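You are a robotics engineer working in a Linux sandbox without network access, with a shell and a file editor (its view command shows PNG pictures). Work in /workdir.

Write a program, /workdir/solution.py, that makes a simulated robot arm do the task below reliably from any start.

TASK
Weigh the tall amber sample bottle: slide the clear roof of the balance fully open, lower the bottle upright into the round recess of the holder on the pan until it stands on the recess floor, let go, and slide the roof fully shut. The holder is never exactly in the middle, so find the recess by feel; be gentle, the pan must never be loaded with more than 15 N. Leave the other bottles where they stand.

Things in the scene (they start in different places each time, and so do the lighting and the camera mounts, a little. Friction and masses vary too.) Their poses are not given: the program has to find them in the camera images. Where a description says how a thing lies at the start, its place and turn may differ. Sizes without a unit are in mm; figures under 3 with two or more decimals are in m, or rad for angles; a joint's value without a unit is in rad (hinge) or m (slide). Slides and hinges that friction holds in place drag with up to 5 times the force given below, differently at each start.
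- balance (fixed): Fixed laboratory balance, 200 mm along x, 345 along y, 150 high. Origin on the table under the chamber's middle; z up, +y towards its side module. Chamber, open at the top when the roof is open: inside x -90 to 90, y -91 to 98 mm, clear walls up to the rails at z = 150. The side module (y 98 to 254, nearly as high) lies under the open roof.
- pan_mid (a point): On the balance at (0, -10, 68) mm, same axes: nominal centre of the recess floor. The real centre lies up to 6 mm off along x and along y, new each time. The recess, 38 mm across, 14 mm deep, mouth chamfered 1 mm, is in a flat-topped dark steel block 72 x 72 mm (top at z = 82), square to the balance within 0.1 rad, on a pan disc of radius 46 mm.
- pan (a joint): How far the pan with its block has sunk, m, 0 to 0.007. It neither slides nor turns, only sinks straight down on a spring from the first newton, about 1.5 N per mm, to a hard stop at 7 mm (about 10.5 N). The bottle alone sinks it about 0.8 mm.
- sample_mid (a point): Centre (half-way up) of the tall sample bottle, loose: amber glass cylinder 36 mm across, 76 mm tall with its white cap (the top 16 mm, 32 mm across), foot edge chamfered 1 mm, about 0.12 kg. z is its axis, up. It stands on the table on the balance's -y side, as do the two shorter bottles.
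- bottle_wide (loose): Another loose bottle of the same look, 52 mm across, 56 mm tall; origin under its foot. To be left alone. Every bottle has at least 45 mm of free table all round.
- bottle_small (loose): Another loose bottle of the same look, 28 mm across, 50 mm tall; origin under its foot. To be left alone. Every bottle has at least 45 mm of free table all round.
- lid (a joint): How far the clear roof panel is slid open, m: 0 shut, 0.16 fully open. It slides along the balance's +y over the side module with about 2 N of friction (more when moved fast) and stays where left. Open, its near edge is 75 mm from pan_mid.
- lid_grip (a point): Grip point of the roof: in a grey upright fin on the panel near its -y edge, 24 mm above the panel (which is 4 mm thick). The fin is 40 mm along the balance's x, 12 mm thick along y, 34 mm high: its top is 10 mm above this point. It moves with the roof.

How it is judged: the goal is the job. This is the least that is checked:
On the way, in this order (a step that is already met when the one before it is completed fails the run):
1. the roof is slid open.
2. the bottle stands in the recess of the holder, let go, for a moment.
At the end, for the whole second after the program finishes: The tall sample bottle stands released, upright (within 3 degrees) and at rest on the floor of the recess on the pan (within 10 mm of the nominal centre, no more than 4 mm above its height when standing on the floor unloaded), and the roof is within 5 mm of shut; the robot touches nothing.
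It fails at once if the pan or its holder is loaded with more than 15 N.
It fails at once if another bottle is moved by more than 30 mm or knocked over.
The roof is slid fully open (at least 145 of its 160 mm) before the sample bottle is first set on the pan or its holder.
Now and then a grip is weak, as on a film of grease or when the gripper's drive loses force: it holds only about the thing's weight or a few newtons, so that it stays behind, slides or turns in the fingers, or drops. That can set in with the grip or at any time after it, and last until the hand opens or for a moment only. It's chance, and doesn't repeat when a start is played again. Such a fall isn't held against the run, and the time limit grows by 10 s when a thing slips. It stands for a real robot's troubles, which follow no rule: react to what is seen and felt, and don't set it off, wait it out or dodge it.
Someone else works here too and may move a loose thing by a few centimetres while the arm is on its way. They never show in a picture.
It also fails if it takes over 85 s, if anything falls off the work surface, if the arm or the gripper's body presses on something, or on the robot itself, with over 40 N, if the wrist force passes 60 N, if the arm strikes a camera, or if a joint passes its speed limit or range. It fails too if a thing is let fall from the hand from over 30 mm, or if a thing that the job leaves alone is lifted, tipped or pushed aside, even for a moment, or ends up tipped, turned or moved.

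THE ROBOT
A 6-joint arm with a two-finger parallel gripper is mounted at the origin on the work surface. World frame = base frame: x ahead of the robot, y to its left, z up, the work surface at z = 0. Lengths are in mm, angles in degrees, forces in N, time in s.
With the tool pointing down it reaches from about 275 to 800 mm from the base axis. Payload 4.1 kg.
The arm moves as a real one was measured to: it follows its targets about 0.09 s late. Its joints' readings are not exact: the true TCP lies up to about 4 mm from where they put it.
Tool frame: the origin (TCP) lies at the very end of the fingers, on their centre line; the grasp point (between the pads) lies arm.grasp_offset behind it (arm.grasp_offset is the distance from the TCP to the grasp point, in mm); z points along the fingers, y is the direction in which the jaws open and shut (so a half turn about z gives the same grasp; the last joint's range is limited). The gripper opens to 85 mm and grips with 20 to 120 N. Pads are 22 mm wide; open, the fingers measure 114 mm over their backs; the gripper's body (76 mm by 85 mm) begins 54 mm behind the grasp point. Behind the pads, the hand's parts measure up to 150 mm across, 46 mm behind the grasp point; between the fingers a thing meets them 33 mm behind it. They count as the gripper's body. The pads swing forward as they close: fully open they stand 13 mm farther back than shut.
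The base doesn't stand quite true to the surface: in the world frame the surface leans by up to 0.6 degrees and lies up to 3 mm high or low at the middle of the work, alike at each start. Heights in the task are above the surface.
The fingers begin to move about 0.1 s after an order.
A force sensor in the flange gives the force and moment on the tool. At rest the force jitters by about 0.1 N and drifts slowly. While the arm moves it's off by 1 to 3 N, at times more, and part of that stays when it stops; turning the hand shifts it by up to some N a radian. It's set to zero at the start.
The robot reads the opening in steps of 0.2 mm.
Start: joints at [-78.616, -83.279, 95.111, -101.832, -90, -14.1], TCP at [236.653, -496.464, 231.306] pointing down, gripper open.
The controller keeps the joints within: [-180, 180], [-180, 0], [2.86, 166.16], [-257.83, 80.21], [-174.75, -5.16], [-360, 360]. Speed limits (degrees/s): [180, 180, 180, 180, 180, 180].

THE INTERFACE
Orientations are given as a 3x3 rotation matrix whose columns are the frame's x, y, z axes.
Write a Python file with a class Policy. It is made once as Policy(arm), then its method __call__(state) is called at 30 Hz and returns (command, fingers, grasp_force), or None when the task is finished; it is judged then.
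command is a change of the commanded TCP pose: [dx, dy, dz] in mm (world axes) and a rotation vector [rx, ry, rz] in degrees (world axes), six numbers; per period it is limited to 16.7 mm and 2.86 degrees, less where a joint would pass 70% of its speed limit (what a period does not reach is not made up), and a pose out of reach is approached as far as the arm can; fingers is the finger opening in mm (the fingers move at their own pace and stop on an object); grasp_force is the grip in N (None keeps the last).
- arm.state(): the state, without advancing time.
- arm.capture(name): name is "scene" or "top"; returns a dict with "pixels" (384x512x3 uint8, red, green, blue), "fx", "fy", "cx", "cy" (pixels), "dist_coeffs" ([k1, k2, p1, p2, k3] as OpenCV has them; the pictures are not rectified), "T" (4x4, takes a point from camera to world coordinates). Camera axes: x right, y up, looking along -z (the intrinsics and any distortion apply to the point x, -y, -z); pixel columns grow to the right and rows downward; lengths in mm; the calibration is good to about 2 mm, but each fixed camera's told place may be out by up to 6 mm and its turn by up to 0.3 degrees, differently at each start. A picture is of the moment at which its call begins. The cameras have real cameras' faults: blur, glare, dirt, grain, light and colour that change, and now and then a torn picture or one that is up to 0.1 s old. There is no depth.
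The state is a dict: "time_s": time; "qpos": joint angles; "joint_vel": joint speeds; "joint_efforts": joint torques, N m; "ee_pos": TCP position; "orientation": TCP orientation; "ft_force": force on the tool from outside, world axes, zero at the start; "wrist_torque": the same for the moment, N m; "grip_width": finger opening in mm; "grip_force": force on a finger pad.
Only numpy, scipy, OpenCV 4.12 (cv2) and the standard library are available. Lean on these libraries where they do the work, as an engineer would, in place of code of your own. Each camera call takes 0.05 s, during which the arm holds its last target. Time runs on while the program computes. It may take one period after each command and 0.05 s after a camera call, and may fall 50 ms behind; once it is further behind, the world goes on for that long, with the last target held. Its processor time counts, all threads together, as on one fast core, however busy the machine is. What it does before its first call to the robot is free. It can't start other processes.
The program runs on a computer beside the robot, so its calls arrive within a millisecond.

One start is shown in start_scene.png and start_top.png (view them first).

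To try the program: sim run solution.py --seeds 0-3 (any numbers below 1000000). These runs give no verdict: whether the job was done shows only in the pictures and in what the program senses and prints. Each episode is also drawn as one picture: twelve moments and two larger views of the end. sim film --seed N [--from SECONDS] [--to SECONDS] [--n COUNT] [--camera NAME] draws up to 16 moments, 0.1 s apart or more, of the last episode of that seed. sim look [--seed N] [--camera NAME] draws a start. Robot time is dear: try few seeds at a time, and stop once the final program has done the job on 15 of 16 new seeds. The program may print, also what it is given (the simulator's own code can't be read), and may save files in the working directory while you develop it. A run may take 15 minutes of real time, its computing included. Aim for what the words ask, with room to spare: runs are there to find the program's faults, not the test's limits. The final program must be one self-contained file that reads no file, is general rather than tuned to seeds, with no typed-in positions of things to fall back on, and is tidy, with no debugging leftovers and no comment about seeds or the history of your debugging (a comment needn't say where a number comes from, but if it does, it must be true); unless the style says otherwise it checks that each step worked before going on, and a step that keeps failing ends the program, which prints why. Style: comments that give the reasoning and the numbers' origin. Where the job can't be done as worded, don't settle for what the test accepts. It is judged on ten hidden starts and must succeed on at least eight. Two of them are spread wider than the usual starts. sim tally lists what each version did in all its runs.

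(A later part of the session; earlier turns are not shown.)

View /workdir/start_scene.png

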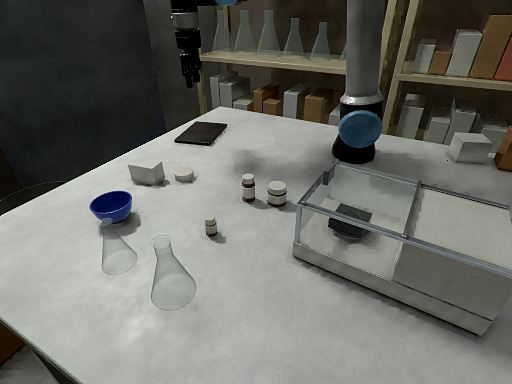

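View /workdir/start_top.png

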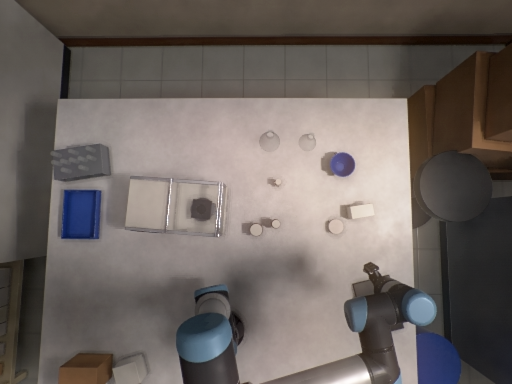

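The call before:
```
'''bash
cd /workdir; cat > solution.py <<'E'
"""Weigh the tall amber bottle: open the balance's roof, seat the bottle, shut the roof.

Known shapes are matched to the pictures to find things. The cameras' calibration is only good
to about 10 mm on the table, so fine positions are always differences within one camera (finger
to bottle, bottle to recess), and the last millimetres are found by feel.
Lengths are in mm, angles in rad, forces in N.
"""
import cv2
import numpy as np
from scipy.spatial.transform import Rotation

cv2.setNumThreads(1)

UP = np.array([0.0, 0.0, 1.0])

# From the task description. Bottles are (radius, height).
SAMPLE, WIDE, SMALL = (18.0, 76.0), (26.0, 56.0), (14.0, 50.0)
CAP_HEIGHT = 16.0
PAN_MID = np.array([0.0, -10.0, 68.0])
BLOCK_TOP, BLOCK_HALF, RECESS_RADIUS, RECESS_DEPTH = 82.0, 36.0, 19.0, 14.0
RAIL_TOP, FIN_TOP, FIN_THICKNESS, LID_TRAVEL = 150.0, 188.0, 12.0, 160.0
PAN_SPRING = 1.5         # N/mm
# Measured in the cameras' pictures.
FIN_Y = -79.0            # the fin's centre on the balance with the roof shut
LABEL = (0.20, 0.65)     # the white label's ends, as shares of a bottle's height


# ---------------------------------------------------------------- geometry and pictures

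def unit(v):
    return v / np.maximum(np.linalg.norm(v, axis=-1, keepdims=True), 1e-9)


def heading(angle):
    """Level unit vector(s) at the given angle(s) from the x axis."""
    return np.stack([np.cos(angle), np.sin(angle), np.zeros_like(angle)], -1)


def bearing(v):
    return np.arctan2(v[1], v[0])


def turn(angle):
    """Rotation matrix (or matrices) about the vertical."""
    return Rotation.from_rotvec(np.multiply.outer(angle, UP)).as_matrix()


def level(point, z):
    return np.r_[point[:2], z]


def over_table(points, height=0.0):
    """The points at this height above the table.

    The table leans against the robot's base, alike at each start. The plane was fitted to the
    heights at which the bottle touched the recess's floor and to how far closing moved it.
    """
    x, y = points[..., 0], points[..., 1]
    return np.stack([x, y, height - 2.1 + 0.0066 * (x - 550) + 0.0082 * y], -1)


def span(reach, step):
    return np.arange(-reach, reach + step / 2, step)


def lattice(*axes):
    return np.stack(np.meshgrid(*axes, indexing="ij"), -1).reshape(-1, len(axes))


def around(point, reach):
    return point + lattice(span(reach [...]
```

View /workdir/pics/a.png

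```text
0 [ 515.9 -210. ] q 0.73 2nd 0.44 lying 0.34 1 wall 157 jaw 40 clear 49 recess [5.5 6.4] 0.85 t 0.34
1 [ 423.5 -267.6] q 0.82 2nd 0.36 lying 0.37 2 wall 261 jaw 35 clear 54 recess [-1.6 -1.1] 0.66 t 0.30
2 [ 448.2 -217.7] q 0.84 2nd 0.38 lying 0.36 2 wall 237 jaw 10 clear 48 recess [3.1 2.9] 0.86 t 0.29
3 [ 650.  -308.8] q 0.77 2nd 0.30 lying 0.31 2 wall 340 jaw 60 clear 168 recess [-3.8 -2.5] 0.70 t 0.28
4 [ 388.7 -261.5] q 0.75 2nd 0.41 lying 0.34 2 wall 276 jaw 30 clear 74 recess [ 3.6 -6.1] 0.59 t 0.29
5 [ 502.6 -201.9] q 0.76 2nd 0.33 lying 0.31 2 wall 176 jaw 35 clear 40 recess [-5.8 -0.8] 0.80 t 0.26
6 [ 532.4 -223.2] q 0.67 2nd 0.41 lying 0.34 2 wall 118 jaw 15 clear 28 recess [ 8.7 -0.3] 0.71 t 0.24
7 [ 359.  -233.3] q 0.79 2nd 0.36 lying 0.32 2 wall 208 jaw 55 clear 74 recess [1.2 3.3] 0.91 t 0.30
8 [ 559.4 -398.9] q 0.76 2nd 0.37 lying 0.36 2 wall 494 jaw 15 clear 85 recess [ 4.5 -2.9] 0.68 t 0.36
9 [ 418.3 -139.7] q 0.81 2nd 0.34 lying 0.26 2 wall 214 jaw 30 clear 115 recess [2.5 7.3] 0.64 t 0.32
10 [ 680.8 -194.2] q 0.79 2nd 0.38 lying 0.28 2 wall 137 jaw 50 clear 102 recess [ 1.2 -3.6] 0.79 t 0.28
11 [ 326.5 -404.2] q 0.80 2nd 0.63 lying 0.26 2 wall 530 jaw 50 clear 129 recess [-2.2  6.3] 0.83 t 0.27
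12 [ 354.6 -291.5] q 0.78 2nd 0.36 lying 0.35 2 wall 272 jaw 30 clear 60 recess [ 0.9 -2.4] 0.77 t 0.25
13 [ 513.4 -189.2] q 0.76 2nd 0.39 lying 0.30 2 wall 135 jaw 25 clear 37 recess [-5.5  7.6] 0.84 t 0.23
14 [ 672.9 -171.9] q 0.79 2nd 0.34 lying 0.28 2 wall 113 jaw 40 clear 71 recess [3.6 1. ] 0.56 t 0.20
15 [ 440.5 -165.3] q 0.76 2nd 0.37 lying 0.34 2 wall 145 jaw 30 clear 79 recess [ 1.8 -7.2] 0.81 t 0.22
16 [ 477.9 -200.2] q 0.43 2nd 0.33 lying 0.33 1 wall 94 jaw 30 clear 35 recess [ 4.6 -7. ] 0.70 t 0.22
17 [ 463.9 -186.2] q 0.48 2nd 0.31 lying 0.30 2 wall 78 jaw 20 clear 30 recess [-0.4 -0.2] 0.86 t 0.19
18 [ 397.8 -242.5] q 0.73 2nd 0.35 lying 0.33 2 wall 193 jaw 35 clear 30 recess [5.5 3.3] 0.38 t 0.21
19 [ 541.  -325.1] q 0.79 2nd 0.45 lying 0.29 2 wall 371 jaw 25 clear 51 recess [-2.2  3.6] 0.95 t 0.24
20 [ 508.9 -229.7] q 0.81 2nd 0.39 lying 0.33 2 wall 304 jaw 40 clear 48 recess [-0.3 -8.1] 0.74 t 0.27
21 [ 606.8 -290. ] q 0.74 2nd 0.22 lying 0.25 2 wall 377 jaw 60 clear 78 recess [2.9 3.2] 0.68 t 0.26
22 [ 490.4 -276.7] q 0.79 2nd 0.30 lying 0.28 1 wall 301 jaw 55 clear 34 recess [-1.7  5.3] 0.78 t 0.24
23 [ 581.1 -200.8] q 0.81 2nd 0.41 lying 0.27 2 wall 223 jaw 35 clear 80 recess [6.2 5.4] 0.92 t 0.26
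24 [ 497.6 -175.5] q 0.80 2nd 0.39 lying 0.28 1 wall 100 jaw 30 clear 46 recess [1.3 3.2] 0.56 t 0.26
25 [ 364.9 -225. ] q 0.71 2nd 0.31 lying 0.25 2 wall 262 jaw 10 clear 29 recess [-5.1 -5. ] 0.76 t 0.26
26 [ 471.5 -171. ] q 0.64 2nd 0.38 lying 0.34 2 wall 50 jaw 5 clear 8 recess [-11.8   2.3] 0.45 t 0.22
27 [ 535.2 -217.9] q 0.75 2nd 0.29 lying 0.33 2 wall 204 jaw 45 clear 30 recess [ 6.6 -2.2] 0.83 t 0.25
28 [ 448.  -368.1] q 0.81 2nd 0.36 lying 0.30 1 wall 342 jaw 15 clear 127 recess [-7.2  0.6] 0.79 t 0.26
29 [ 484.4 -224.9] q 0.74 2nd 0.24 lying 0.33 2 wall 247 jaw 5 clear 31 recess [-3.6 -4.6] 0.82 t 0.25
30 [ 493.4 -132.2] q 0.80 2nd 0.34 lying 0.29 2 wall 244 jaw 30 clear 84 recess [5.5 4.5] 0.60 t 0.33
31 [ 603.3 -339. ] q 0.78 2nd 0.40 lying 0.28 1 wall 193 jaw 50 clear 88 recess [ 5. -5.] 0.59 t 0.24
32 [ 544.  -268.3] q 0.67 2nd 0.41 lying 0.30 2 wall 370 jaw 80 clear 26 recess [3.3 6. ] 0.55 t 0.29
33 [ 534.  -119.7] q 0.82 2nd 0.37 lying 0.31 2 wall 197 jaw 25 clear 92 recess [-0.2 -2.1] 0.73 t 0.26
34 [ 431.9 -204.1] q 0.79 2nd 0.45 lying 0.35 2 wall 238 jaw 45 clear 30 recess [0.8 6.5] 0.78 t 0.31
35 [ 350.1 -443.8] q 0.72 2nd 0.40 lying 0.33 2 wall 289 jaw 30 clear 181 recess [-3.7 -6.1] 0.58 t 0.20
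[-7.8 -4.2] 0.70/0.37   [-6.6 -3.6] 0.78/0.56   [-7.5 -4.3] 0.74/0.59
[ 4.6 -6. ] 0.72/0.39   [ 3.7 -5.9] 0.78/0.61   [ 2.6 -5.4] 0.75/0.51
[-0.5  1.2] 0.78/0.50   [-1.8  1. ] 0.80/0.66   [-3.2  1.1] 0.80/0.61
[ 3.1 -0.5] 0.70/0.47   [ 2.9 -1.4] 0.73/0.48   [ 3.5 -1. ] 0.76/0.44
[-8.4 -1.2] 0.69/0.32   [-7.5 -1.3] 0.78/0.50   [-10.9  -1.2] 0.52/0.44
[ 0.2 -3.9] 0.76/0.49   [-0.  -3.5] 0.80/0.60   [-1.4 -3.8] 0.78/0.52
[-8.4 -0.9] 0.73/0.34   [-7.9 -1. ] 0.78/0.52   [-8.6 -1. ] 0.78/0.37
[-48.7 -14.2] 0.60/0.60   [ 1.6 -3.5] 0.75/0.54   [ 0.5 -3.7] 0.72/0.54
[12.5 -6.9] 0.71/0.51   [12.2 -5.9] 0.75/0.56   [-42.1   1. ] 0.56/0.56
[-1.  -0.8] 0.71/0.40   [-1.5 -0.7] 0.79/0.58   [-1.2 -0.4] 0.56/0.53
[-0.3  4.7] 0.76/0.36   [-0.3  5.2] 0.81/0.60   [-4.4  6.5] 0.62/0.49
[-1.5 -6. ] 0.70/0.31   [-2.6 -6.5] 0.77/0.46   [-4.  -6.4] 0.70/0.45
```

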